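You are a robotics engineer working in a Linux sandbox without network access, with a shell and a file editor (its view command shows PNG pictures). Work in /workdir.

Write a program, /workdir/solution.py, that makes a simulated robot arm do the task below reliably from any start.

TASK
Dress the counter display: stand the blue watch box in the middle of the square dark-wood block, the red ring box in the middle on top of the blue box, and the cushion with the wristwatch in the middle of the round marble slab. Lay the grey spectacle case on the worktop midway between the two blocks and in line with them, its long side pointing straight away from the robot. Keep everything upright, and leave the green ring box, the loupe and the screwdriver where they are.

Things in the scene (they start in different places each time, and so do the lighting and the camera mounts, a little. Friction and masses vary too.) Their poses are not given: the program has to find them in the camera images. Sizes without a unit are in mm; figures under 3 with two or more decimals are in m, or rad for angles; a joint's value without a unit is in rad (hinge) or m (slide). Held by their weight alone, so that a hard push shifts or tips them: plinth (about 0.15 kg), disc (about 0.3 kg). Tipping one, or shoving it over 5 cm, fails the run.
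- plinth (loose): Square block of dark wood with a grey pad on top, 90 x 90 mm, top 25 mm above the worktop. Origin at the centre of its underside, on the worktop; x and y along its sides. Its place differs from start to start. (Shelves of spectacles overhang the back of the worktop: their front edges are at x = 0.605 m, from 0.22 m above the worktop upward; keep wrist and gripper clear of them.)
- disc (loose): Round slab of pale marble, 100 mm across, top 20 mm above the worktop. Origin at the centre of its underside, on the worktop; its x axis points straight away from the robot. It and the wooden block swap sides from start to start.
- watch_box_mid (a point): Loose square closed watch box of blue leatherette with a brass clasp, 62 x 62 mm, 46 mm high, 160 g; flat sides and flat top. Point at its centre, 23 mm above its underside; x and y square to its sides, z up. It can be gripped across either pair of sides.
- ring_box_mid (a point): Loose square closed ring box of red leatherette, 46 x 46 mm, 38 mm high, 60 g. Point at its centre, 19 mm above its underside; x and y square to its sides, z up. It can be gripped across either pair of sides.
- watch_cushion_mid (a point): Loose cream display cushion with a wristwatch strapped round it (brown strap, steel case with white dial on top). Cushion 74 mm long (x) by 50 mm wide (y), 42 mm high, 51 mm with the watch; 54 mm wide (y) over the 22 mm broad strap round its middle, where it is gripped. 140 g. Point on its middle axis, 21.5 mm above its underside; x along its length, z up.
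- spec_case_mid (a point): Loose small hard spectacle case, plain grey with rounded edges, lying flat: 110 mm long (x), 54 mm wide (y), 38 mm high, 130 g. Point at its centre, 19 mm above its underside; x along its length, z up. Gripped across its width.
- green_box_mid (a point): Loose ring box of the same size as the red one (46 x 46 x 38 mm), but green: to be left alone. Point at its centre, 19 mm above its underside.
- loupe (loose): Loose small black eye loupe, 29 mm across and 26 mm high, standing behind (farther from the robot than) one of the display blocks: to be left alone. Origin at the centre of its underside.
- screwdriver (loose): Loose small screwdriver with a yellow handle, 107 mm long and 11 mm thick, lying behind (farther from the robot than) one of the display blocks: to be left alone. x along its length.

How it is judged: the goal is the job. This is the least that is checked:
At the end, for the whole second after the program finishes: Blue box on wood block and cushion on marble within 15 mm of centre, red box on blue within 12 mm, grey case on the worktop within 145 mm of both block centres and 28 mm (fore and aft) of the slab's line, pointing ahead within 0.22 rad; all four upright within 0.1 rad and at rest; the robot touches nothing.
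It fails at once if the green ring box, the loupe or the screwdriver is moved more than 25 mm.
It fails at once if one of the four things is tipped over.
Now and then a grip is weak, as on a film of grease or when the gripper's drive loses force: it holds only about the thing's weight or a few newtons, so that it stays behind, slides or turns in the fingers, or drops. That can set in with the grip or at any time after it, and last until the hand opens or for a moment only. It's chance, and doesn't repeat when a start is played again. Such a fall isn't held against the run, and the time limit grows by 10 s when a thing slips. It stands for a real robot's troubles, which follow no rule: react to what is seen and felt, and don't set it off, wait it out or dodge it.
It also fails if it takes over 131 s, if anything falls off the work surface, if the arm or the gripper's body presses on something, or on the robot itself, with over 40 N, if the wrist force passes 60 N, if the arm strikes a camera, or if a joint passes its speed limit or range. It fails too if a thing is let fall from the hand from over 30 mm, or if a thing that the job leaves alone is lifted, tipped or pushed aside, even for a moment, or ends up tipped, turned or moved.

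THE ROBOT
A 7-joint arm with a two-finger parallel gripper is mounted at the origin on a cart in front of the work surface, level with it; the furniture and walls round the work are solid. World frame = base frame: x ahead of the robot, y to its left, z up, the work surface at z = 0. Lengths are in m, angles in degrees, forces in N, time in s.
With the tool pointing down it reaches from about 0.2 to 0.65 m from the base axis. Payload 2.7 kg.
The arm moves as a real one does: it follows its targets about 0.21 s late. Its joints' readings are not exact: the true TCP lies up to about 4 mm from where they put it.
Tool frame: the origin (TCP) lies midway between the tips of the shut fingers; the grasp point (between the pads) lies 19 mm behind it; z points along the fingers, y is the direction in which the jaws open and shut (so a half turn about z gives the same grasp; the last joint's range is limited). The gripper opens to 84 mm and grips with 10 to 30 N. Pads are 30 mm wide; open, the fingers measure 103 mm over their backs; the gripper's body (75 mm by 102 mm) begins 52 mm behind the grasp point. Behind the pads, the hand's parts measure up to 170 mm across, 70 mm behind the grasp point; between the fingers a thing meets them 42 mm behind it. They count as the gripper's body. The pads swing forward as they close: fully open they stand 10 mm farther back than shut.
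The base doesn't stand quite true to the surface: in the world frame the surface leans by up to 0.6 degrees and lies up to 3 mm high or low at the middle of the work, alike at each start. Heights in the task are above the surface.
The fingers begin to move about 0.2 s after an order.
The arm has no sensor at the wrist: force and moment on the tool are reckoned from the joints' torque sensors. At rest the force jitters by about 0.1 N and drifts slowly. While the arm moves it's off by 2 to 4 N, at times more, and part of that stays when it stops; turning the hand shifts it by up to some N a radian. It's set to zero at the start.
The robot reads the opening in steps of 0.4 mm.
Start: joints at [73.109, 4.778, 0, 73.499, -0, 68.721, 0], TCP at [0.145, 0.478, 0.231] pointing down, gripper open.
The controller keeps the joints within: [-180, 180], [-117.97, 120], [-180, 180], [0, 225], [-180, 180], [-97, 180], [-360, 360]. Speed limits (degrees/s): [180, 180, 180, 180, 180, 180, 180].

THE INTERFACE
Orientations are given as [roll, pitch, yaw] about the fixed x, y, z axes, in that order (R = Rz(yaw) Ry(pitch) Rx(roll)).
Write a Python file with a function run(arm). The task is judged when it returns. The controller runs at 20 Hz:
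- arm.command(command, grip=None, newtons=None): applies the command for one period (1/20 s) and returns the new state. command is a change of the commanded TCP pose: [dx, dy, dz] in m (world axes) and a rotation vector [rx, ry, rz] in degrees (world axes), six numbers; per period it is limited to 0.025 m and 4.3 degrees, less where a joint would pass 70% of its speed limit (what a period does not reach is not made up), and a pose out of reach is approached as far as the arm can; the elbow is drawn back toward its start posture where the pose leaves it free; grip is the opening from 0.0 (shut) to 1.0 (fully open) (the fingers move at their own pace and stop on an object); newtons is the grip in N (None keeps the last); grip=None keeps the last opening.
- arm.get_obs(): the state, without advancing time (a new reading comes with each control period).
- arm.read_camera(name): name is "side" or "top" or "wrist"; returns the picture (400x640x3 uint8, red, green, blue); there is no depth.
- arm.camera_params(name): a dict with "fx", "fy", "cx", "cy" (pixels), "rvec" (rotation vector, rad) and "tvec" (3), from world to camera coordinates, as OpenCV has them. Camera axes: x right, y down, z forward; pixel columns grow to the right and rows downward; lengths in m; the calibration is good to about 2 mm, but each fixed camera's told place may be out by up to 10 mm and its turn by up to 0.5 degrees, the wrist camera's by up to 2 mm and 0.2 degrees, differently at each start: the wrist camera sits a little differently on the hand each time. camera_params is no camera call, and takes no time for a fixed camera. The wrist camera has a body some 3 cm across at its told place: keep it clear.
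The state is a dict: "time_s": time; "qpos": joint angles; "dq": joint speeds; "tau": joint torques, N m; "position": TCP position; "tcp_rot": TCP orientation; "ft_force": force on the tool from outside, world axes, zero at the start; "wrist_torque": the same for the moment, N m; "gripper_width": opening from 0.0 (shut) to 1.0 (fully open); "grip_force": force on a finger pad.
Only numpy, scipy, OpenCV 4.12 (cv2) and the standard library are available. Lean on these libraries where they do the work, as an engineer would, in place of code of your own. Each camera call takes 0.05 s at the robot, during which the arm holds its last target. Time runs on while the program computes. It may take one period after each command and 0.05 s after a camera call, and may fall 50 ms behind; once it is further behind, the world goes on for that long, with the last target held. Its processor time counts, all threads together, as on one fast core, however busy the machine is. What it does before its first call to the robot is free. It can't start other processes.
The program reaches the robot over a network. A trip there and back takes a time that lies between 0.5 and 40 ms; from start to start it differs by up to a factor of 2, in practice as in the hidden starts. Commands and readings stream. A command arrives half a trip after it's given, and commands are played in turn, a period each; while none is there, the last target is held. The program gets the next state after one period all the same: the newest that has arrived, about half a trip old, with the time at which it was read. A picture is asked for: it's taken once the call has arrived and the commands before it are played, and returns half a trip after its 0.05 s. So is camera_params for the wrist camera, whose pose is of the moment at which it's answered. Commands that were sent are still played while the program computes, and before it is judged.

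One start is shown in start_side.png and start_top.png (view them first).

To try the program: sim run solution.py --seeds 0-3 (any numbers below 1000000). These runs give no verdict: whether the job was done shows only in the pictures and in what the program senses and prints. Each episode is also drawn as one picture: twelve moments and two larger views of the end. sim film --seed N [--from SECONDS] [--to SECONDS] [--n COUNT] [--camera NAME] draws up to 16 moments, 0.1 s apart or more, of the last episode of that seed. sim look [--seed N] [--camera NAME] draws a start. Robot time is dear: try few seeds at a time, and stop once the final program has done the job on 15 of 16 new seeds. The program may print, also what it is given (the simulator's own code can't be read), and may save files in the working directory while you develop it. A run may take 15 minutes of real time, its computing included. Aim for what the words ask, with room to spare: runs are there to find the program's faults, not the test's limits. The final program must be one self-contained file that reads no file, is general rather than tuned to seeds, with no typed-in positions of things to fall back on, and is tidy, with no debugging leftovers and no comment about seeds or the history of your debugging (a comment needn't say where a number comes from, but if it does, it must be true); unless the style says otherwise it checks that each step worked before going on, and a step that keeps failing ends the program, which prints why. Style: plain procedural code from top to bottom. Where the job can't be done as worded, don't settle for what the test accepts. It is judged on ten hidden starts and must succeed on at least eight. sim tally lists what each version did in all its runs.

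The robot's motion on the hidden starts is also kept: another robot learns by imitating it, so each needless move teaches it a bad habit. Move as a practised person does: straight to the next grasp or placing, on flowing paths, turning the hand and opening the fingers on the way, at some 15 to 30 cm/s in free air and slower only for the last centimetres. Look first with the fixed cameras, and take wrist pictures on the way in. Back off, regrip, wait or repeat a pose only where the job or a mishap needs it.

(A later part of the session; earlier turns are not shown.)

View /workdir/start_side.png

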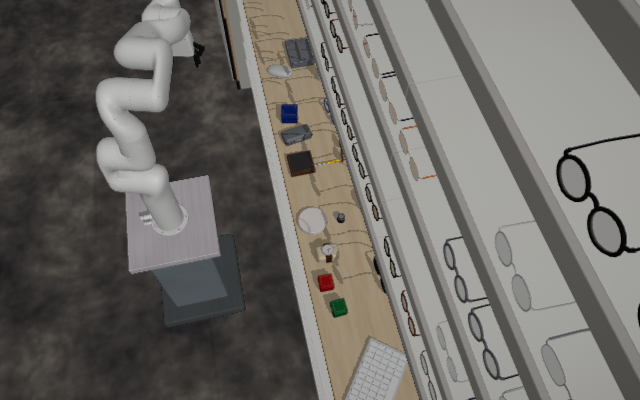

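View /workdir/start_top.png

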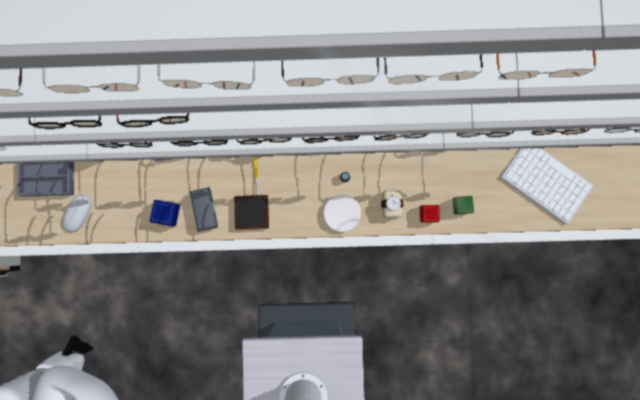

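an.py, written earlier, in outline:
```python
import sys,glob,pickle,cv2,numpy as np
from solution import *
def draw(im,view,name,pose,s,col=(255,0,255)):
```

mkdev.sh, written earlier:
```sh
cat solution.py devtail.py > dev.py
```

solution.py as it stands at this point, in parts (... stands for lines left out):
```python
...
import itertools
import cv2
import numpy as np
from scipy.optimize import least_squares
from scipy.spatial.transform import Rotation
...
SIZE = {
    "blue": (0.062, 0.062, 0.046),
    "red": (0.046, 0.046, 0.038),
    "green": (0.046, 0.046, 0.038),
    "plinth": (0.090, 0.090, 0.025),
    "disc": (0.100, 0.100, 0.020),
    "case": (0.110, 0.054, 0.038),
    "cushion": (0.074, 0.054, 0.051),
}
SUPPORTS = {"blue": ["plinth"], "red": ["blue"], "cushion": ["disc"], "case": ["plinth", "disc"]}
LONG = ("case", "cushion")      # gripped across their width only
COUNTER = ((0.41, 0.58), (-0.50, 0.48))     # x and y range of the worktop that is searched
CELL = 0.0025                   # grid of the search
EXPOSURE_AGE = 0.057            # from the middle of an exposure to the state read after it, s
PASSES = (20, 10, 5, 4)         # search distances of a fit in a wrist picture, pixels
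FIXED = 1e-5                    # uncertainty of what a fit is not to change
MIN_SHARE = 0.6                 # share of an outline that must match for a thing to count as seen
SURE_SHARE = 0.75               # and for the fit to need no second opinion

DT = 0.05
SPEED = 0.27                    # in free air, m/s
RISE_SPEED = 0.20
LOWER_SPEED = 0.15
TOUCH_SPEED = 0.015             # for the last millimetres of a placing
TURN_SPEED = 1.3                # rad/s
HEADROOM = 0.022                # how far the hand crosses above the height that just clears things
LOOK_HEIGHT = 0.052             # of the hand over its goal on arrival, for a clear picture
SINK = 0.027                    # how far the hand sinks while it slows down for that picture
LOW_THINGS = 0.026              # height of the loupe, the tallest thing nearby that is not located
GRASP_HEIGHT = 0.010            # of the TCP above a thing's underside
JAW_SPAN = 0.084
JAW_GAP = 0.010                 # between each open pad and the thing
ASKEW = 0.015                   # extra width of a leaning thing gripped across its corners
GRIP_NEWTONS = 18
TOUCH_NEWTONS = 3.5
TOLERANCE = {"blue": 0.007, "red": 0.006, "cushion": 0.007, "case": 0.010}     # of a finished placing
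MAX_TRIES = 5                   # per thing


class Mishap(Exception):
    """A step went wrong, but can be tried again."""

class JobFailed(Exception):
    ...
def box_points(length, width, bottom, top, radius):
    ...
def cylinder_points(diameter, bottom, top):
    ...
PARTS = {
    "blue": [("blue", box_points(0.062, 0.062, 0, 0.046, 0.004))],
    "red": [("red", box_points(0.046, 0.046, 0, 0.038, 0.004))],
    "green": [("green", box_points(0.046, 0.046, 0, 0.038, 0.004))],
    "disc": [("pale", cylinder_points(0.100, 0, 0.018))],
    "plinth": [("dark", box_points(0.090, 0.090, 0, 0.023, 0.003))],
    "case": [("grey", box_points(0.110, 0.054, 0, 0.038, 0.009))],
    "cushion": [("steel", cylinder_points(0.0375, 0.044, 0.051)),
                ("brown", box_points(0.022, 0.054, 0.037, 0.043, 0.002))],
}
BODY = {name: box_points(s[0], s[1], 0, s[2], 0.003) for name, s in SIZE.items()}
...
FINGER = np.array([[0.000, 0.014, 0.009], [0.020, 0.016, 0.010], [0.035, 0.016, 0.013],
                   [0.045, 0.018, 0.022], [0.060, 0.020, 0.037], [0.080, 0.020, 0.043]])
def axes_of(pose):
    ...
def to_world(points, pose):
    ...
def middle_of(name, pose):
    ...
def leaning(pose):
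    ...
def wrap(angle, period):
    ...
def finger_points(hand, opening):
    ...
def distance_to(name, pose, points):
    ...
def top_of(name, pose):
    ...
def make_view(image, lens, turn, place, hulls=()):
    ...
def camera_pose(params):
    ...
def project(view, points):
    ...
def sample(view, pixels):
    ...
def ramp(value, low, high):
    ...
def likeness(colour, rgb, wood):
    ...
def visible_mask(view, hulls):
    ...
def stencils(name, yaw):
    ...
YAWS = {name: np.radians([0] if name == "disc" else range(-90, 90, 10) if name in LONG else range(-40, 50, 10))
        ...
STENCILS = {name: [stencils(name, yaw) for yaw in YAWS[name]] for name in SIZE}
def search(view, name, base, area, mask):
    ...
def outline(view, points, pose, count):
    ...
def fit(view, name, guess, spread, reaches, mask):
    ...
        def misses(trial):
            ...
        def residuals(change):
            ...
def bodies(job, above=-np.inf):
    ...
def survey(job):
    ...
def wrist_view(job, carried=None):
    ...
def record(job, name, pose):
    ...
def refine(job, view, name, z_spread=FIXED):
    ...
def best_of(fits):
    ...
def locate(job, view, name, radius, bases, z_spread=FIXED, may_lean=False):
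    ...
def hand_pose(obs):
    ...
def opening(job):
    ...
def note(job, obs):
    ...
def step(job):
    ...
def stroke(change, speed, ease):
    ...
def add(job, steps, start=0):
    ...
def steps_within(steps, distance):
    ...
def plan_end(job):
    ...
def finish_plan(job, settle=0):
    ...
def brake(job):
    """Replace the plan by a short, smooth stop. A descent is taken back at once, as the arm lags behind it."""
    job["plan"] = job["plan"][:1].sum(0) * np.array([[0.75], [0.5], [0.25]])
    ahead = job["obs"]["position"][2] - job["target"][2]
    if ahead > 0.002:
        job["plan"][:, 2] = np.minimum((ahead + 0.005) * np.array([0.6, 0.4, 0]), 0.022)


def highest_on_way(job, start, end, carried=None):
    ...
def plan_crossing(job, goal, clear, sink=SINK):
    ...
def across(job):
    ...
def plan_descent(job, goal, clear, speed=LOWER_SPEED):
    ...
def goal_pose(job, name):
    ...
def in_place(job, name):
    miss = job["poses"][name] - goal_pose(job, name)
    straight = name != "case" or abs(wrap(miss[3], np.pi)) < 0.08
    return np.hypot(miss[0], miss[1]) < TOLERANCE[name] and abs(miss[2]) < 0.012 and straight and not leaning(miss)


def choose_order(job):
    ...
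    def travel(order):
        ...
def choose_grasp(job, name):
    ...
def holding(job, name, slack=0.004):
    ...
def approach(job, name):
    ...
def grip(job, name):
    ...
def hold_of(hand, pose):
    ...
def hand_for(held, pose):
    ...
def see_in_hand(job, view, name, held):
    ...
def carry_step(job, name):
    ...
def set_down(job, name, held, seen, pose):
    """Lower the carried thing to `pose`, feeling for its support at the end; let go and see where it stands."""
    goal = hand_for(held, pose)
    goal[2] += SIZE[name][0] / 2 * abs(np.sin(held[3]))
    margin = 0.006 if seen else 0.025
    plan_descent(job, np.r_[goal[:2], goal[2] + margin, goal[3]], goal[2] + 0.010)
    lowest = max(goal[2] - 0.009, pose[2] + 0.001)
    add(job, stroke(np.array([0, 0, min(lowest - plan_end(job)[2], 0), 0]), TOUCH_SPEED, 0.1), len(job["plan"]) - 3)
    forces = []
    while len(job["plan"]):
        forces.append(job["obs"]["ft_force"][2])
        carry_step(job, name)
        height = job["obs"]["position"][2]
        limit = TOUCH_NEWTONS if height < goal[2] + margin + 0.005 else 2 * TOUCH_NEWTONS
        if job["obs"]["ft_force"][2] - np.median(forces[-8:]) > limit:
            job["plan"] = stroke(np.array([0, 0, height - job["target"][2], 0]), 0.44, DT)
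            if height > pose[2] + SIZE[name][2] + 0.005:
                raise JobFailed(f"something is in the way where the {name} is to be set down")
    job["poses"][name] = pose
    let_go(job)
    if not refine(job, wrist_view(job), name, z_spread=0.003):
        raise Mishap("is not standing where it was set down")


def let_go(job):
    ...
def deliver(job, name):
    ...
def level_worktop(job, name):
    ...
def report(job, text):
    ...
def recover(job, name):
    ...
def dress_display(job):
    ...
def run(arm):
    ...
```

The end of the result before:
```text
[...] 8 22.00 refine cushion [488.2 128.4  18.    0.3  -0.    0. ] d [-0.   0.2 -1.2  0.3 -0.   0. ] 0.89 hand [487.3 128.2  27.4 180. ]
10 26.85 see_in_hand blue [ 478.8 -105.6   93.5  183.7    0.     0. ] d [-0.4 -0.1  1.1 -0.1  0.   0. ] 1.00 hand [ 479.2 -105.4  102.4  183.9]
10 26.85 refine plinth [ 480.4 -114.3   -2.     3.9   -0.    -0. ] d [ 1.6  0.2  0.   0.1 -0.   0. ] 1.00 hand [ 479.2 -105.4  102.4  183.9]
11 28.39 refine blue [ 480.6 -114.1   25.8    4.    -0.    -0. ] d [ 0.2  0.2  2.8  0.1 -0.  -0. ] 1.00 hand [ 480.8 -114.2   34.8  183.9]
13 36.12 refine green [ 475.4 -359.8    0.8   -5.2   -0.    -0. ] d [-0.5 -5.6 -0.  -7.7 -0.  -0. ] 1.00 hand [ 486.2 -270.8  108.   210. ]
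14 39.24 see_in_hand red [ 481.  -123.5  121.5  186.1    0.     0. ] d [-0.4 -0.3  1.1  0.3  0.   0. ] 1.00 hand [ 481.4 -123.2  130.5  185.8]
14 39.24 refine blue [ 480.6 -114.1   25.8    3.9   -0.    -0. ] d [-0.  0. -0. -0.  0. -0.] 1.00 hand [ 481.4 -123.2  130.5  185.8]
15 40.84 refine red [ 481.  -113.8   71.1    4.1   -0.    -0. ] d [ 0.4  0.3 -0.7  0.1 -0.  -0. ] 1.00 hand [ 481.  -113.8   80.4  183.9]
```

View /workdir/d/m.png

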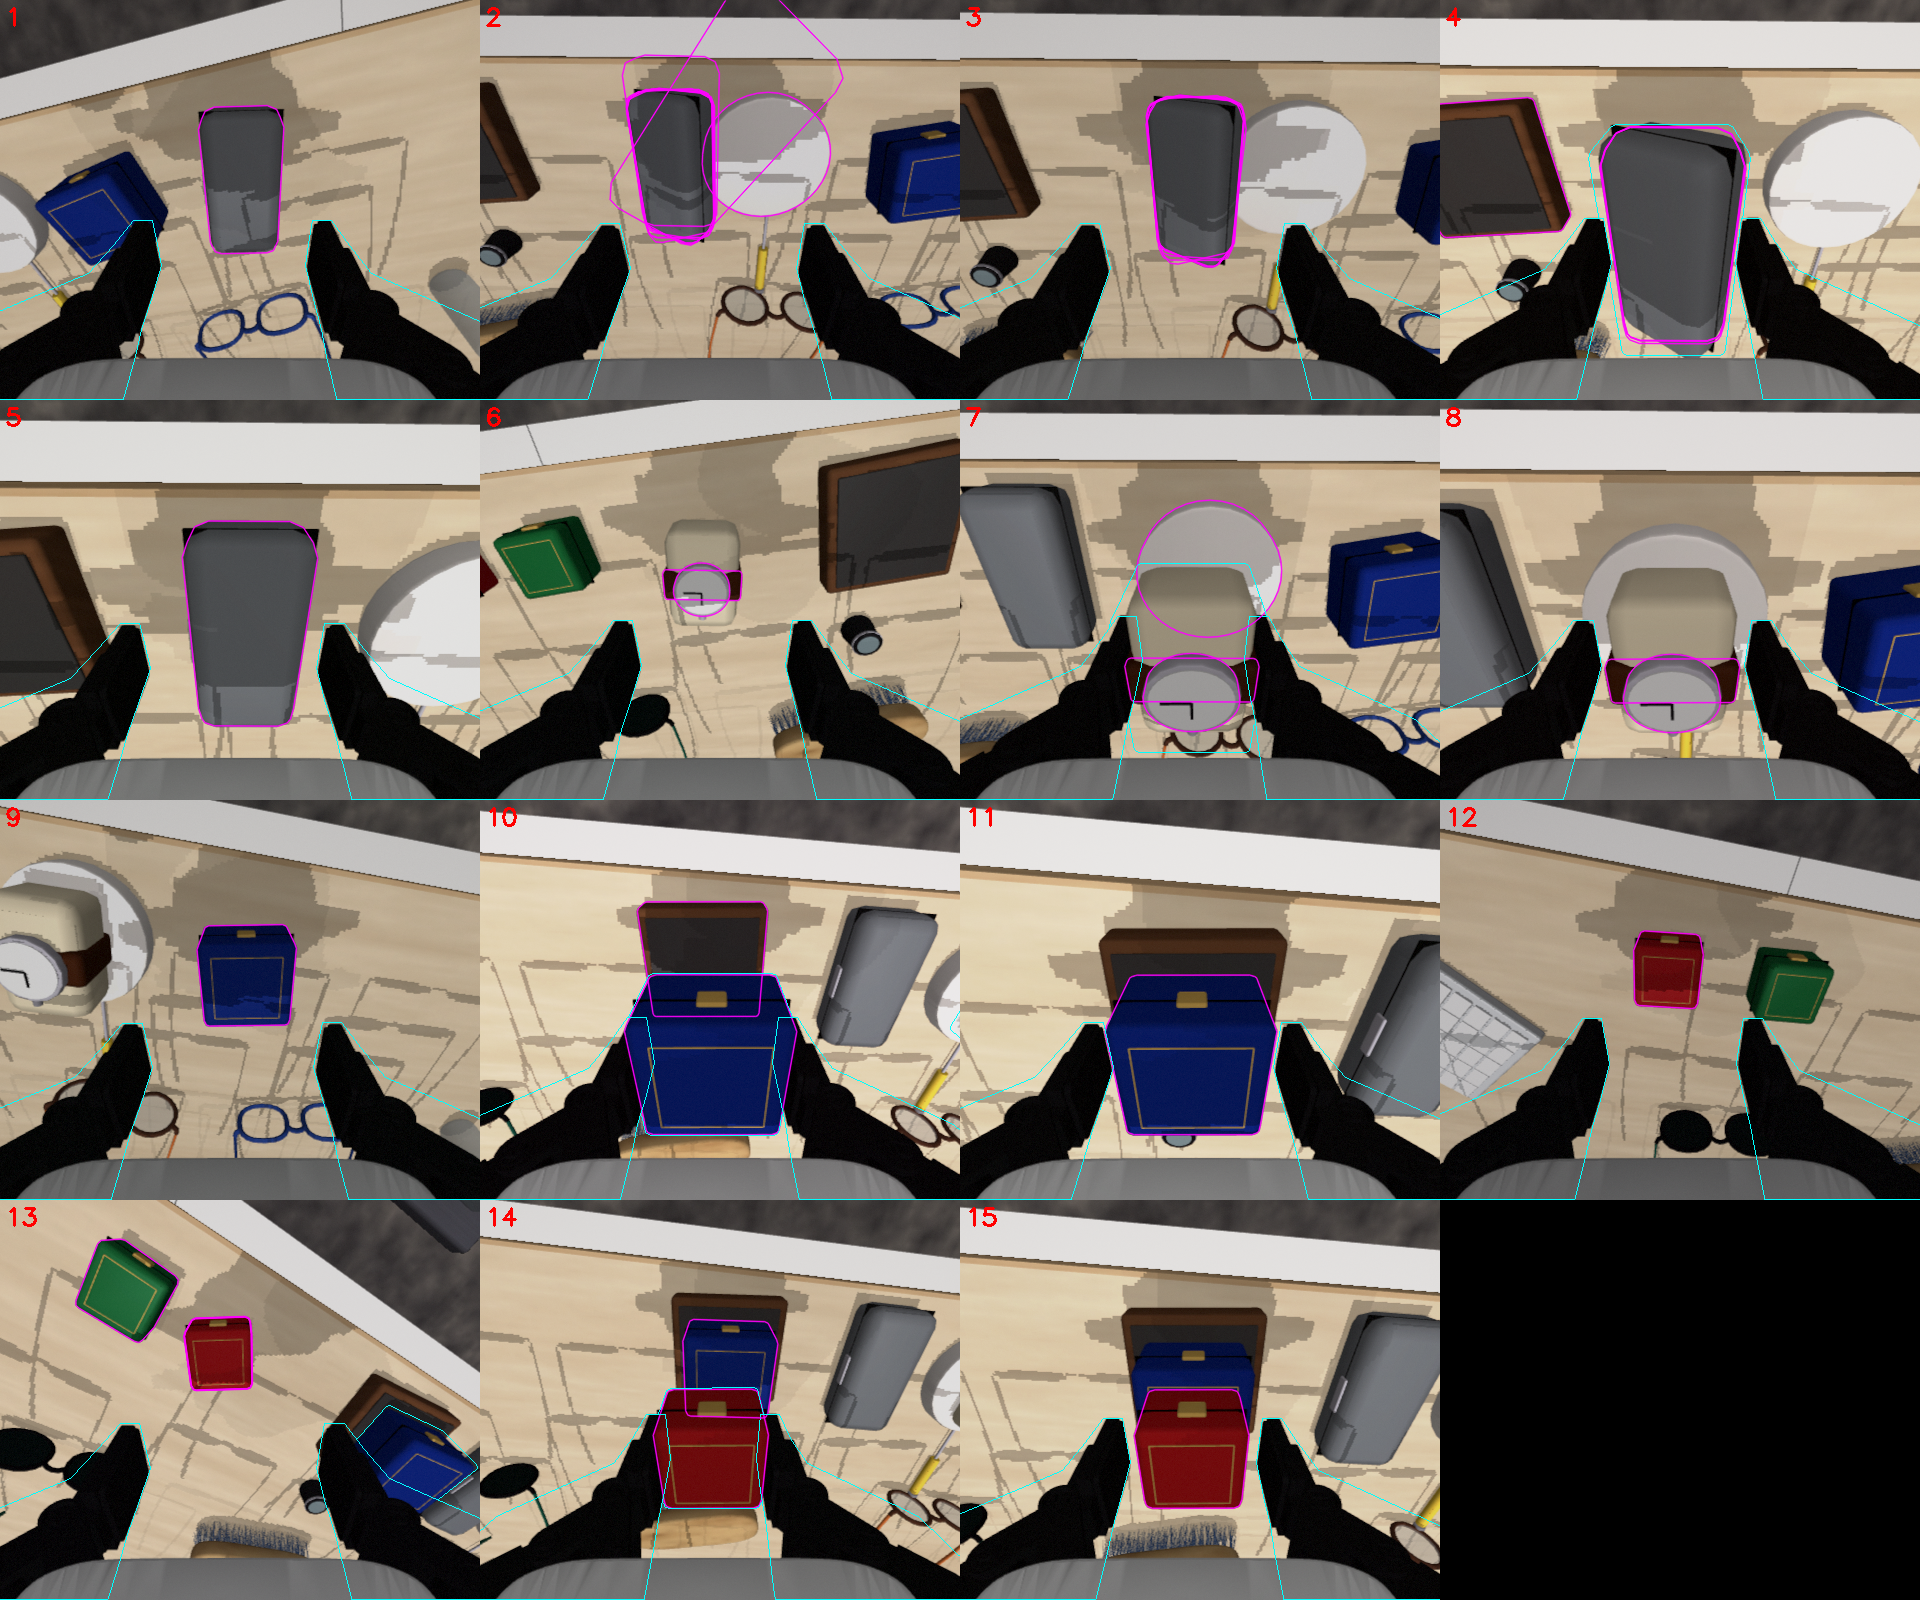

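```bash
cd /workdir; python3 - <<'E'
s=open('solution.py').read()
def rep(a,b,n=1):
    global s
    assert s.count(a)==n,(a,s.count(a))
    s=s.replace(a,b)
rep('TOLERANCE = {"blue": 0.007, "red": 0.006, "cushion": 0.007, "case": 0.010}     # of','TOLERANCE = 0.007               # of')
rep('TOLERANCE[name]','TOLERANCE')
rep('''is to be set down")
''','''is to be set down")
            break
''')
rep('''            job["plan"] = stroke(np.array([0, 0, height - job["target"][2], 0]), 0.44, DT)''','''            job["plan"] = stroke(np.array([0, 0, height - job["target"][2], 0]), JERK_BACK_SPEED, DT)''')
rep('JERK_BACK_SPEED','RECALL_SPEED')
rep('np.array([0.6, 0.4, 0]), 0.022)','np.array([0.6, 0.4, 0]), RECALL_SPEED * DT)')
rep('TURN_SPEED = 1.3 ','RECALL_SPEED = 0.44             # for taking back a target that has run ahead of the arm\nTURN_SPEED = 1.3 ')
open('solution.py','w').write(s)
E
cat solution.py; python3 -m pyflakes solution.py; awk 'length>120{print FILENAME": "FNR}' solution.py; sh mkdev.sh; sim run dev.py --seeds 202; python3 - <<'E'
import sys;sys.path.insert(0,'/workdir')
from an import *
L=load('-1');t=np.array([l[2]['time_s'] for l in L['log']]);p=np.array([l[2]['position'] for l in L['log']])
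v=np.linalg.norm(np.diff(p,axis=0),axis=1)/np.diff(t)
im=np.full((760,1800,3),255,np.uint8)
for g in (.1,.2,.3): cv2.line(im,(0,int(350-g*1000)),(1800,int(350-g*1000)),(200,200,200))
cv2.polylines(im,[np.c_[t[1:]*50,350-v*1000].astype(np.int32)],False,(0,0,0),1,cv2.LINE_AA)
cv2.polylines(im,[np.c_[t*50,350-np.array([l[2]['gripper_width'] for l in L['log']])*84].astype(np.int32)],False,(0,0,255))
cv2.polylines(im,[np.c_[900-p[:,1]*1800,750-p[:,2]*1800].astype(np.int32)],False,(255,0,0),1,cv2.LINE_AA)
cv2.imwrite('d/m.png',im)
E
```

View /workdir/d/m.png

```text
"""Dress the counter display: blue box on the wood block, red box on the blue one,
watch cushion on the marble slab, spectacle case between the two blocks.

The top camera finds everything; wrist pictures on the way in correct each grasp and each
placing. The hand works turned so that its camera is on the robot's side, clear of the shelves.

A thing's pose is [x, y, z, yaw, roll, pitch] of the centre of its underside, the hand's pose is
[x, y, z, yaw] of the TCP (m, rad). `job` is a dict with the arm and all that is known so far.
"""
import itertools

import cv2
import numpy as np
from scipy.optimize import least_squares
from scipy.spatial.transform import Rotation

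# Length, width and height, in the order in which the things are searched for: most distinctive first.
SIZE = {
    "blue": (0.062, 0.062, 0.046),
    "red": (0.046, 0.046, 0.038),
    "green": (0.046, 0.046, 0.038),
    "plinth": (0.090, 0.090, 0.025),
    "disc": (0.100, 0.100, 0.020),
    "case": (0.110, 0.054, 0.038),
    "cushion": (0.074, 0.054, 0.051),
}
SUPPORTS = {"blue": ["plinth"], "red": ["blue"], "cushion": ["disc"], "case": ["plinth", "disc"]}
LONG = ("case", "cushion")      # gripped across their width only

COUNTER = ((0.41, 0.58), (-0.50, 0.48))     # x and y range of the worktop that is searched
CELL = 0.0025                   # grid of the search
EXPOSURE_AGE = 0.057            # from the middle of an exposure to the state read after it, s
PASSES = (20, 10, 5, 4)         # search distances of a fit in a wrist picture, pixels
FIXED = 1e-5                    # uncertainty of what a fit is not to change
MIN_SHARE = 0.6                 # share of an outline that must match for a thing to count as seen
SURE_SHARE = 0.75               # and for the fit to need no second opinion

DT = 0.05
SPEED = 0.27                    # in free air, m/s
RISE_SPEED = 0.20
LOWER_SPEED = 0.15
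TOUCH_SPEED = 0.015             # for the last millimetres of a placing
RECALL_SPEED = 0.44             # for taking back a target that has run ahead of the arm
TURN_SPEED = 1.3                # rad/s
HEADROOM = 0.022                # how far the hand crosses above the height that just clears things
LOOK_HEIGHT = 0.052             # of the hand over its goal on arrival, for a clear picture
SINK = 0.027                    # how far the hand sinks while it slows down for that picture
LOW_THINGS = 0.026              # height of the loupe, the tallest thing nearby that is not located
GRASP_HEIGHT = 0.010            # of the TCP above a thing's underside
JAW_SPAN = 0.084
JAW_GAP = 0.010                 # between each open pad and the thing
ASKEW = 0.015                   # extra width of a leaning thing gripped across its corners
GRIP_NEWTONS = 18
TOUCH_NEWTONS = 3.5
TOLERANCE = 0.007               # of a finished placing
MAX_TRIES = 5                   # per thing


class Mishap(Exception):
    """A step went wrong, but can be tried again."""


class JobFailed(Exception):
    """A step that cannot be brought to work."""


# ---------------------------------------------------------------- shapes

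def box_points(length, width, bottom, top, radius):
    """Points whose convex hull is a box with rounded edges."""
    corners = np.array(list(itertools.product((-1, 1), repeat=3)), float)
    ball = np.array(list(itertools.product((0, 1), repeat=3))[1:], float)
    ball /= np.linalg.norm(ball, axis=1, keepdims=True)
    core = np.array([length, width, top - bottom]) / 2 - radius
    return (corners[:, None] * (core + radius * ball)).reshape(-1, 3) + [0, 0, (top + bottom) / 2]


def cylinder_points(diameter, bottom, top):
    angles = np.linspace(0, 2 * np.pi, 40, endpoint=False)
    return np.array([[diameter / 2 * np.cos(a), diameter / 2 * np.sin(a), z]
                     for a in angles for z in (bottom, top)])


# The parts by whose outlines a thing is located, as (colour, hull points). The cushion is too
# like the worktop in colour, so it is located by the watch and the top of the strap.
PARTS = {
    "blue": [("blue", box_points(0.062, 0.062, 0, 0.046, 0.004))],
    "red": [("red", box_points(0.046, 0.046, 0, 0.038, 0.004))],
    "green": [("green", box_points(0.046, 0.046, 0, 0.038, 0.004))],
    "disc": [("pale", cylinder_points(0.100, 0, 0.018))],
    "plinth": [("dark", box_points(0.090, 0.090, 0, 0.023, 0.003))],
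    "case": [("grey", box_points(0.110, 0.054, 0, 0.038, 0.009))],
    "cushion": [("steel", cylinder_points(0.0375, 0.044, 0.051)),
                ("brown", box_points(0.022, 0.054, 0.037, 0.043, 0.002))],
}
BODY = {name: box_points(s[0], s[1], 0, s[2], 0.003) for name, s in SIZE.items()}
BODY["disc"] = cylinder_points(0.100, 0, 0.020)

# Sections of a finger: height above its tip, half breadth, thickness outside the pad's face.
FINGER = np.array([[0.000, 0.014, 0.009], [0.020, 0.016, 0.010], [0.035, 0.016, 0.013],
                   [0.045, 0.018, 0.022], [0.060, 0.020, 0.037], [0.080, 0.020, 0.043]])


def axes_of(pose):
    """The axes of a thing, or the upright axes of the hand."""
    turn = cv2.Rodrigues(np.array([0.0, 0.0, pose[3]]))[0]
    return turn @ cv2.Rodrigues(np.array([pose[4], pose[5], 0.0]))[0] if len(pose) > 4 else turn


def to_world(points, pose):
    return points @ axes_of(pose).T + pose[:3]


def middle_of(name, pose):
    return to_world(np.array([0, 0, SIZE[name][2] / 2]), pose)


def leaning(pose):
    return np.hypot(pose[4], pose[5]) > 0.1


def wrap(angle, period):
    return (angle + period / 2) % period - period / 2


def finger_points(hand, opening):
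    """Corners of the two fingers' sections, as [finger, section, corner, xyz]."""
    drawn_back = 0.010 * (opening / JAW_SPAN) ** 2
    points = [[[[x, side * (opening / 2 + y), drawn_back + z] for x in (-half, 0, half) for y in (0, thick)]
               for z, half, thick in FINGER] for side in (-1, 1)]
    return to_world(np.array(points), hand)


def distance_to(name, pose, points):
    """Horizontal distance from points to a thing's footprint, negative inside it."""
    local = (points[..., :2] - pose[:2]) @ axes_of(pose[:4])[:2, :2]
    if name == "disc":
        return np.linalg.norm(local, axis=-1) - SIZE[name][0] / 2
    return (abs(local) - np.array(SIZE[name][:2]) / 2).max(-1)


def top_of(name, pose):
    return to_world(BODY[name], pose)[:, 2].max()


# ---------------------------------------------------------------- vision

def make_view(image, lens, turn, place, hulls=()):
    """A picture with its projection, and the colour of the worktop where the hulls don't cover it."""
    matrix = np.array([[lens["fx"], 0, lens["cx"]], [0, lens["fy"], lens["cy"]], [0, 0, 1]])
    view = {"image": image, "P": matrix @ np.c_[turn.T, -turn.T @ place]}
    x, y = np.mgrid[COUNTER[0][0]:COUNTER[0][1]:0.005, COUNTER[1][0]:COUNTER[1][1]:0.005]
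    pixels = project(view, np.dstack([x, y, 0 * x])).astype(np.float32)
    rgb = sample(view, pixels)[cv2.remap(visible_mask(view, hulls), pixels, None, cv2.INTER_NEAREST) > 0]
    wooden = (rgb[:, 0] > 60) & (rgb[:, 2] < 0.93 * rgb[:, 0]) & (rgb[:, 1] > 0.7 * rgb[:, 0])
    if not wooden.any():
        raise JobFailed("the worktop is not in the picture")
    view["wood"] = np.median(rgb[wooden], axis=0)
    return view


def camera_pose(params):
    """The camera's axes and place in the world."""
    turn = Rotation.from_rotvec(params["rvec"]).as_matrix().T
    return turn, -turn @ params["tvec"]


def project(view, points):
    p = points @ view["P"][:, :3].T + view["P"][:, 3]
    return p[..., :2] / np.maximum(p[..., 2:], 0.01)


def sample(view, pixels):
    return cv2.remap(view["image"], pixels.astype(np.float32), None, cv2.INTER_LINEAR).astype(np.float32)


def ramp(value, low, high):
    return np.clip((value - low) / (high - low), 0, 1)


def likeness(colour, rgb, wood):
    """How well each pixel matches a colour class, 0 to 1, judged against the worktop's colour."""
    r, g, b = rgb[..., 0], rgb[..., 1], rgb[..., 2]
    peak = np.maximum(np.maximum(r, g), b) + 10
    if colour == "blue":
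        return ramp((b - np.maximum(r, g)) / peak, 0.08, 0.30)
    if colour == "red":
        return ramp((r - g - 2 * abs(g - b)) / peak, 0.12, 0.42)
    if colour == "green":
        return ramp((g - np.maximum(r, b)) / peak, 0.02, 0.20)
    bright = g / wood[1]
    if colour == "dark":
        return ramp(bright, 0.72, 0.42) * ramp((np.maximum(g, b) - r) / peak, 0.25, 0.12)
    if colour == "brown":
        return ramp(bright, 0.75, 0.40) * ramp((r - g) / peak, 0.05, 0.15)
    cooler = np.log((b + 5) / (r + 5) * (wood[0] + 5) / (wood[2] + 5))     # than the wood, in light of any tint
    uncoloured = ramp((np.maximum(g, b) - r) / peak, 0.32, 0.20)
    if colour == "pale":
        return ramp(cooler, 0.04, 0.19) * uncoloured * ramp(bright, 0.25, 0.45)
    if colour == "grey":
        return ramp(cooler, 0.06, 0.24) * uncoloured * ramp(bright, 1.05, 0.90)
    return ramp(cooler, 0.10, 0.22) * uncoloured


def visible_mask(view, hulls):
    """1 where the picture is not covered by any of the hulls."""
    mask = np.ones(view["image"].shape[:2], np.uint8)
    for points in hulls:
        cv2.fillConvexPoly(mask, cv2.convexHull(project(view, points.reshape(-1, 3)).astype(np.int32)), 0)
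    return mask


def stencils(name, yaw):
    """For each part of a thing, the uncovered top face on the search grid, less a rim round it."""
    sizes = [np.ptp(points, axis=0)[:2] for _, points in PARTS[name]]
    reach = int((np.linalg.norm(sizes, axis=1).max() / 2 + 0.010) / CELL)
    x, y = np.mgrid[-reach:reach + 1, -reach:reach + 1] * CELL
    along, sideways = x * np.cos(yaw) + y * np.sin(yaw), y * np.cos(yaw) - x * np.sin(yaw)
    kernels, uncovered = [], 1.0
    for (colour, _), (length, width) in zip(PARTS[name], sizes):
        if colour in ("pale", "steel"):
            outside = np.hypot(x, y) - length / 2
        else:
            outside = np.maximum(abs(along) - length / 2, abs(sideways) - width / 2)
        face = ramp(outside, CELL / 2, -CELL / 2) * uncovered
        rim = ramp(outside, 0.010, 0.008) - face
        kernels.append((face / face.sum() - rim / rim.sum()).astype(np.float32))
        uncovered = uncovered - face
    return kernels


YAWS = {name: np.radians([0] if name == "disc" else range(-90, 90, 10) if name in LONG else range(-40, 50, 10))
        for name in SIZE}
STENCILS = {name: [stencils(name, yaw) for yaw in YAWS[name]] for name in SIZE}


def search(view, name, base, area, mask):
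    """Rough pose of a thing that stands at height `base` with its centre in `area`, and the match's score."""
    pad = len(STENCILS[name][0][0]) // 2
    (x0, x1), (y0, y1) = np.array(area) + [-pad * CELL, pad * CELL]
    x, y = np.mgrid[x0:x1:CELL, y0:y1:CELL]
    layers = []
    for colour, points in PARTS[name]:
        pixels = project(view, np.dstack([x, y, 0 * x + base + points[:, 2].max()])).astype(np.float32)
        layer = likeness(colour, sample(view, pixels), view["wood"]) * cv2.remap(mask, pixels, None, cv2.INTER_NEAREST)
        layers.append(layer.astype(np.float32))
    scores = np.array([[cv2.filter2D(layer, -1, kernel)[pad:-pad, pad:-pad] for layer, kernel in zip(layers, kernels)]
                       for kernels in STENCILS[name]])
    scores = scores.clip(0).prod(1) ** (1 / len(layers))
    k, i, j = np.unravel_index(scores.argmax(), scores.shape)
    return np.array([x[i + pad, 0], y[0, j + pad], base, YAWS[name][k], 0, 0]), scores.max()


def outline(view, points, pose, count):
    """Evenly spaced points on a part's outline: in the thing's frame, in the picture, and their normals."""
    pixels = project(view, to_world(points, pose))
    hull = cv2.convexHull(pixels.astype(np.float32), returnPoints=False)[:, 0]
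    hull = np.r_[hull, hull[0]]
    sides = np.diff(pixels[hull], axis=0)
    lengths = np.linalg.norm(sides, axis=1) + 1e-9
    way = np.r_[0, np.cumsum(lengths)]
    at = (np.arange(count) + 0.5) / count * way[-1]
    local = np.stack([np.interp(at, way, points[hull, i]) for i in range(3)], 1)
    normals = (sides / lengths[:, None])[np.searchsorted(way, at) - 1] @ [[0, -1], [1, 0]]
    return local, project(view, to_world(local, pose)), normals


def fit(view, name, guess, spread, reaches, mask):
    """Refine a pose by pulling the parts' outlines onto the colour edges in the picture.

    `spread` is the uncertainty of the guess, `reaches` are the passes' search distances in pixels.
    Returns the pose and the share of the visible outline that lies on an edge.
    """
    count, pose, spread, share = 80, guess.copy(), np.asarray(spread), 0.0
    for reach in reaches:
        steps = np.arange(-reach - 2, reach + 3)
        found, visible, uncovered = [], 0, mask
        for colour, points in PARTS[name]:
            local, pixels, normals = outline(view, points, pose, count)
            lines = (pixels[:, None] + steps[:, None] * normals[:, None]).astype(np.float32)
            match = likeness(colour, sample(view, lines), view["wood"])
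            match = cv2.morphologyEx(match.astype(np.float32), cv2.MORPH_CLOSE, np.ones((1, 5)))    # seams, trim
            seen = cv2.remap(uncovered, lines, None, cv2.INTER_NEAREST)
            fall = (match[:, :-4] + match[:, 1:-3] - match[:, 3:-1] - match[:, 4:]) / 2 * seen[:, :-4] * seen[:, 4:]
            best = (fall * (1 - 0.3 * (steps[2:-2] / reach) ** 2)).argmax(1)
            weight = fall.clip(0) ** 2 * (abs(np.arange(fall.shape[1]) - best[:, None]) <= 2)
            edge = pixels + normals * (weight @ steps[2:-2] / (weight.sum(1) + 1e-9))[:, None]
            in_sight = seen[:, reach:reach + 5].all(1)
            good = in_sight & (fall.max(1) > 0.3)
            found.append((local[good], edge[good], normals[good]))
            visible += in_sight.sum()
            uncovered = uncovered & visible_mask(view, [to_world(points, pose)])
        local, edge, normals = (np.concatenate(column) for column in zip(*found))
        if len(local) < 12:
            return guess, 0.0

        def misses(trial):
            return ((project(view, to_world(local, trial)) - edge) * normals).sum(1)

        def residuals(change):
            trial = pose + change * spread
            miss = misses(trial)
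            return np.r_[miss / np.sqrt(1 + abs(miss) / max(2, reach / 3)), (trial - guess) / spread]

        pose = pose + spread * least_squares(residuals, np.zeros(6), method="lm", ftol=1e-3).x
        share = np.sum(abs(misses(pose)) < 3) / max(visible, 0.45 * count * len(found))
    return pose, share


def bodies(job, above=-np.inf):
    """The hulls of the known things that stand higher than a level."""
    return [to_world(BODY[name], pose) for name, pose in job["poses"].items() if pose[2] > above]


def survey(job):
    """Find all things in a picture from the top camera."""
    params = job["arm"].camera_params("top")
    view = make_view(job["arm"].read_camera("top"), params, *camera_pose(params))
    for name in SIZE:
        mask = visible_mask(view, bodies(job))
< truncated lines 321-418 >
...lve(np.ones(int(np.ceil(seconds / DT))), np.sin(np.linspace(0, np.pi, round(ease / DT) + 2)[1:-1]))
    return np.outer(pace / pace.sum(), change)


def add(job, steps, start=0):
    start = max(start, 0)
    plan = np.zeros((max(len(job["plan"]), start + len(steps)), 4))
    plan[:len(job["plan"])] = job["plan"]
    plan[start:start + len(steps)] += steps
    job["plan"] = plan


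def steps_within(steps, distance):
    """How many of the first steps together stay within a distance."""
    return int(np.sum(np.linalg.norm(np.cumsum(steps[:, :3], axis=0), axis=1) <= distance))


def plan_end(job):
    return job["target"] + job["plan"].sum(0)


def finish_plan(job, settle=0):
    for _ in range(len(job["plan"]) + settle):
        step(job)


def brake(job):
    """Replace the plan by a short, smooth stop. A descent is taken back at once, as the arm lags behind it."""
    job["plan"] = job["plan"][:1].sum(0) * np.array([[0.75], [0.5], [0.25]])
    ahead = job["obs"]["position"][2] - job["target"][2]
    if ahead > 0.002:
        job["plan"][:, 2] = np.minimum((ahead + 0.005) * np.array([0.6, 0.4, 0]), RECALL_SPEED * DT)


def highest_on_way(job, start, end, carried=None):
    """Top of the tallest thing that the fingers, or what they carry, pass between two places."""
    way = np.linspace(start[:2], end[:2], 40)
    return max([LOW_THINGS] + [top_of(name, pose) for name, pose in job["poses"].items()
                               if name != carried and distance_to(name, pose, way).min() < 0.06])


def plan_crossing(job, goal, clear, sink=SINK):
    """Plan an arch to `goal`, which is above the work, and the start of the way down from there.

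    The hand leaves its spot once it is up at height `clear`.
    """
    start = plan_end(job)
    change = goal - start
    wait = 0
    if start[2] < clear:
        rise = stroke(np.array([0, 0, change[2], 0]), RISE_SPEED, 0.3)
        add(job, rise)
        wait = steps_within(rise, clear - start[2])
        change[2] = 0
    over = stroke(change, SPEED, 0.5)
    add(job, over, wait - steps_within(over, 0.005))
    if sink:
        add(job, stroke(np.array([0, 0, -sink, 0]), 0.10, 0.3), len(job["plan"]) - 5)


def across(job):
    """Whether the crossing is done but for the last steps of sinking."""
    return len(job["plan"]) <= 5


def plan_descent(job, goal, clear, speed=LOWER_SPEED):
    """Plan the way down to `goal`; the hand is in line with it before it sinks below height `clear`."""
    change = goal - plan_end(job)
    aside = stroke(change * [1, 1, 0, 1], 0.08, 0.2)
    down = stroke(change * [0, 0, 1, 0], speed, 0.3)
    lined_up = len(aside) - steps_within(aside[::-1], 0.002)
    add(job, aside)
    add(job, down, lined_up - steps_within(down, plan_end(job)[2] - clear))


# ---------------------------------------------------------------- the job

def goal_pose(job, name):
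    """Where a thing belongs, given where its supports are."""
    below = SUPPORTS[name]
    goal = np.mean([job["poses"][support] for support in below], axis=0)
    if name != "case":
        goal[2] += SIZE[below[0]][2]
    goal[3:] = (0 if name in LONG else wrap(goal[3], np.pi / 2)), 0, 0
    return goal


def in_place(job, name):
    miss = job["poses"][name] - goal_pose(job, name)
    straight = name != "case" or abs(wrap(miss[3], np.pi)) < 0.08
    return np.hypot(miss[0], miss[1]) < TOLERANCE and abs(miss[2]) < 0.012 and straight and not leaning(miss)


def choose_order(job):
    """The order with the shortest empty-handed travel. The red box comes last: the hand needs room by the stack."""
    def travel(order):
        ends = [job["target"]] + [goal_pose(job, name) for name in order]
        return sum(np.linalg.norm(job["poses"][name][:2] - end[:2]) for name, end in zip(order, ends))
    return min((order + ("red",) for order in itertools.permutations(("case", "cushion", "blue"))), key=travel)


def choose_grasp(job, name):
    """Hand pose and opening for gripping a thing: the usual one if the fingers have room, else the roomiest."""
    pose = job["poses"][name]
    middle, half = middle_of(name, pose), SIZE[name][2] / 2
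    yaw = np.pi + wrap(pose[3], np.pi if name in LONG else np.pi / 2)
    yaws = [yaw] if name in LONG else [yaw, yaw - np.copysign(np.pi / 2, yaw - np.pi)]
    if leaning(pose):
        yaws.sort(key=lambda yaw: abs(axes_of(pose)[:2, 2] @ [-np.sin(yaw), np.cos(yaw)]))    # upright sides first
    options = []
    for height, gap, yaw in itertools.product((GRASP_HEIGHT - half, 0.0), (JAW_GAP, JAW_GAP / 2), yaws):
        hand = np.r_[middle + [0, 0, height], yaw]
        breadth = np.ptp(to_world(BODY[name], pose) @ axes_of(hand)[:, 1])
        jaws = min(breadth + 2 * gap, JAW_SPAN)
        points = finger_points(hand, jaws)
        room = min(np.maximum(distance_to(other, place, points), points[..., 2] - top_of(other, place)).min()
                   for other, place in job["poses"].items() if other != name)
        if room > 0.003:
            return hand, jaws
        options.append((room, hand, jaws))
    return max(options, key=lambda option: option[0])[1:]


def holding(job, name, slack=0.004):
    """Whether the opening is the thing's width, or at most `slack` more."""
    return -0.004 < opening(job) - SIZE[name][1] < slack


def approach(job, name):
    """Bring the hand over a thing, opening it on the way, and see exactly where the thing is."""
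    grasp, jaws = choose_grasp(job, name)
    if np.linalg.norm(grasp[:2] - job["target"][:2]) < 0.02 and abs(grasp[3] - job["target"][3]) < 0.3:
        return      # it was just looked at from here
    clear = highest_on_way(job, job["target"], grasp) + 0.005
    height = max(clear + HEADROOM, top_of(name, job["poses"][name]) + LOOK_HEIGHT)
    plan_crossing(job, np.r_[grasp[:2], height, grasp[3]], clear)
    while not across(job):
        if job["target"][2] > clear:
            job["jaws"] = jaws
        step(job)

    base = [job["poses"][name][2]]
    if leaning(job["poses"][name]) or locate(job, wrist_view(job), name, 0.03, base) < SURE_SHARE:
        finish_plan(job, settle=4)
        if locate(job, wrist_view(job), name, 0.03, base, z_spread=0.003, may_lean=True) < MIN_SHARE:
            raise Mishap("is not where it was")


def grip(job, name):
    """Lower the hand round a thing and close it. A leaning thing is known less well, so that goes slowly."""
    grasp, job["jaws"] = choose_grasp(job, name)
    pose = job["poses"][name]
    plan_descent(job, grasp, top_of(name, pose) + 0.006, 0.04 if leaning(pose) else LOWER_SPEED)
    free_force = job["obs"]["ft_force"][2]
    while len(job["plan"]):
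        step(job)
        if job["obs"]["ft_force"][2] - free_force > 8:
            raise Mishap("is blocked: a finger met something")

    job["jaws"] = 0.0
    for _ in range(20):
        before = opening(job)
        step(job)
        if job["obs"]["grip_force"] > 1 and abs(opening(job) - before) < 0.0005:
            break
    if not holding(job, name, ASKEW if leaning(pose) else 0.004):
        raise Mishap("is not squarely between the fingers")


def hold_of(hand, pose):
    """How a thing sits in the hand: [x, y, z] of its underside along the hand's upright axes, and its pitch."""
    up = axes_of(pose)[:, 2] @ axes_of(hand)
    return np.r_[(pose[:3] - hand[:3]) @ axes_of(hand), np.arctan2(up[0], up[2])]


def hand_for(held, pose):
    """The hand's pose that brings a held thing to `pose`."""
    hand = np.r_[pose[:3], np.pi + pose[3]]
    hand[:3] -= axes_of(hand) @ held[:3]
    return hand


def see_in_hand(job, view, name, held):
    """How a carried thing now sits in the hand (about as it was gripped, or slid and turned), and if it was seen."""
    hand = view["hand"]
    guess = np.r_[to_world(held[:3], hand), hand[3], 0, held[3]]
    mask = visible_mask(view, view["fingers"])
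    pose, share = fit(view, name, guess, [0.003, 0.002, 0.003, 0.01, FIXED, FIXED], PASSES[1:], mask)
    if share < SURE_SHARE:
        pose, share = best_of([(pose, share + 0.05)] + [
            fit(view, name, guess - [0, 0, slid, 0, 0, 0], [0.01, 0.002, 0.01, 0.01, FIXED, 0.2], PASSES, mask)
            for slid in (0, 0.012, 0.024)])
    seen = share >= MIN_SHARE and holding(job, name)
    job["poses"][name] = pose if seen else guess
    return hold_of(hand, job["poses"][name]), seen


def carry_step(job, name):
    step(job)
    if not holding(job, name, JAW_SPAN):
        job["poses"][name][:2] = job["obs"]["position"][:2]
        raise Mishap("slipped out of the fingers")


def set_down(job, name, held, seen, pose):
    """Lower the carried thing to `pose`, feeling for its support at the end; let go and see where it stands."""
    goal = hand_for(held, pose)
    goal[2] += SIZE[name][0] / 2 * abs(np.sin(held[3]))
    margin = 0.006 if seen else 0.025
    plan_descent(job, np.r_[goal[:2], goal[2] + margin, goal[3]], goal[2] + 0.010)
    lowest = max(goal[2] - 0.009, pose[2] + 0.001)
    add(job, stroke(np.array([0, 0, min(lowest - plan_end(job)[2], 0), 0]), TOUCH_SPEED, 0.1), len(job["plan"]) - 3)
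    forces = []
    while len(job["plan"]):
        forces.append(job["obs"]["ft_force"][2])
        carry_step(job, name)
        height = job["obs"]["position"][2]
        limit = TOUCH_NEWTONS if height < goal[2] + margin + 0.005 else 2 * TOUCH_NEWTONS
        if job["obs"]["ft_force"][2] - np.median(forces[-8:]) > limit:
            job["plan"] = stroke(np.array([0, 0, height - job["target"][2], 0]), RECALL_SPEED, DT)
            if height > pose[2] + SIZE[name][2] + 0.005:
                raise JobFailed(f"something is in the way where the {name} is to be set down")
            break
    job["poses"][name] = pose
    let_go(job)
    if not refine(job, wrist_view(job), name, z_spread=0.003):
        raise Mishap("is not standing where it was set down")


def let_go(job):
    gripped = opening(job)
    job["jaws"] = min(gripped + 2 * JAW_GAP, JAW_SPAN)
    for _ in range(20):
        step(job)
        if opening(job) > (gripped + job["jaws"]) / 2 - 0.0005:
            return
    raise JobFailed("the fingers do not open")


def deliver(job, name):
    """Carry the gripped thing to where it belongs and set it down. If the grip fades on lifting, put it back."""
    start, origin = job["target"].copy(), job["poses"][name].copy()
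    held = hold_of(start, origin) * [1, 0, 1, 1]
    goal = hand_for(held, goal_pose(job, name))
    hang = start[2] - to_world(BODY[name], origin)[:, 2].min()
    clear = max(highest_on_way(job, start, goal, name) + hang, start[2]) + 0.005
    plan_crossing(job, np.r_[goal[:2], max(clear + HEADROOM, goal[2] + LOOK_HEIGHT), goal[3]], clear)
    weak = 0
    while not across(job):
        carry_step(job, name)
        weak = weak + 1 if job["obs"]["grip_force"] < 0.6 * GRIP_NEWTONS else 0
        if weak >= 4 and np.linalg.norm((job["target"] - start)[:2]) < 0.02 and not leaning(origin):
            brake(job)
            for _ in range(6):
                carry_step(job, name)
            report(job, f"the {name} is held weakly, putting it back")
            origin[3] = start[3] - np.pi
            set_down(job, name, *see_in_hand(job, wrist_view(job, name), name, held), origin)
            return

    view = wrist_view(job, name)
    held, seen = see_in_hand(job, view, name, held)
    for support in SUPPORTS[name]:
        if name != "case" or support in job["unseen"]:
            refine(job, view, support)
    set_down(job, name, held, seen, goal_pose(job, name))


def level_worktop(job, name):
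    """Correct all heights by that at which a well placed thing is seen to stand."""
    rise = job["poses"][name][2] - goal_pose(job, name)[2]
    for other, pose in job["poses"].items():
        if other != name:
            pose[2] += rise


def report(job, text):
    print(f"{job['obs']['time_s']:.1f} s: {text}")


def recover(job, name):
    """After a mishap, look down on the spot and find the thing and its neighbours again."""
    brake(job)
    if job["jaws"] == 0 and job["obs"]["grip_force"] > 1 and opening(job) > SIZE[name][1] - 0.020:
        let_go(job)
    job["jaws"] = max(job["jaws"], SIZE[name][1] + 2 * JAW_GAP)
    spot = job["poses"][name][:2].copy()
    clear = highest_on_way(job, job["target"], spot) + 0.005
    for radius in (0.08, 0.16):
        plan_crossing(job, np.r_[spot, max(radius + 0.03, clear + HEADROOM), plan_end(job)[3]], clear, sink=0)
        finish_plan(job, settle=3)
        view = wrist_view(job)
        if locate(job, view, name, radius, (0.0, 0.025, 0.05, 0.07), z_spread=0.005, may_lean=True) >= MIN_SHARE:
            for other, pose in job["poses"].items():
                if other != name and np.linalg.norm(pose[:2] - spot) < 0.15:
                    refine(job, view, other)
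            return
    raise JobFailed(f"cannot find the {name} standing upright")


def dress_display(job):
    survey(job)
    order = choose_order(job)
    tries = dict.fromkeys(order, 0)
    to_do = list(order)
    while to_do:
        name = to_do[0]
        tries[name] += 1
        if tries[name] > MAX_TRIES:
            raise JobFailed(f"the {name} is still not in place after {MAX_TRIES} tries")
        if name == "blue" and in_place(job, "red"):
            raise JobFailed("the blue box has shifted under the red one")
        try:
            approach(job, name)
            grip(job, name)
            deliver(job, name)
            if in_place(job, name):
                level_worktop(job, name)
                to_do.remove(name)
        except Mishap as mishap:
            report(job, f"the {name} {mishap}")
            recover(job, name)
            to_do = [thing for thing in order if not in_place(job, thing)]


def run(arm):
    obs = arm.get_obs()
    lens = arm.camera_params("wrist")
    turn, place = camera_pose(lens)
    tool = Rotation.from_euler("xyz", obs["tcp_rot"], degrees=True).as_matrix()
    job = {
        "arm": arm, "obs": obs, "track": {},
        "lens": lens, "mount": (tool.T @ turn, tool.T @ (place - obs["position"])),
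        "target": hand_pose(obs), "plan": np.zeros((0, 4)), "jaws": JAW_SPAN,
        "poses": {}, "unseen": set(SIZE),
    }
    try:
        dress_display(job)
        print("The display is dressed.")
    except JobFailed as reason:
        print(f"Stopped: {reason}.")

    # Lift the hand clear of the work.
    brake(job)
    clear = highest_on_way(job, job["target"], job["target"]) + HEADROOM
    add(job, stroke(np.array([0, 0, max(clear - plan_end(job)[2], 0), 0]), RISE_SPEED, 0.3))
    finish_plan(job, settle=4)
seed 202: ran (31.27 s, 0.38 s of it while the program computed)
  peaks (forces smoothed over 0.04 s; joint_speed as a share of its limit): {'wrist_N': 14.14, 'joint_speed': 0.52}
  printed:
    9.9 s: the case slipped out of the fingers
    The display is dressed.
    blue [ 0.9 -0.3  0. ] red [0.3 0.3 0. ] cushion [ 0.4 -0.1  0. ] case [ 0.2 -0.3  0. ] d/r_1799219619874.pkl
seed 202 drawn, picture: /workdir/pics/film_38_202.png
1 run
```

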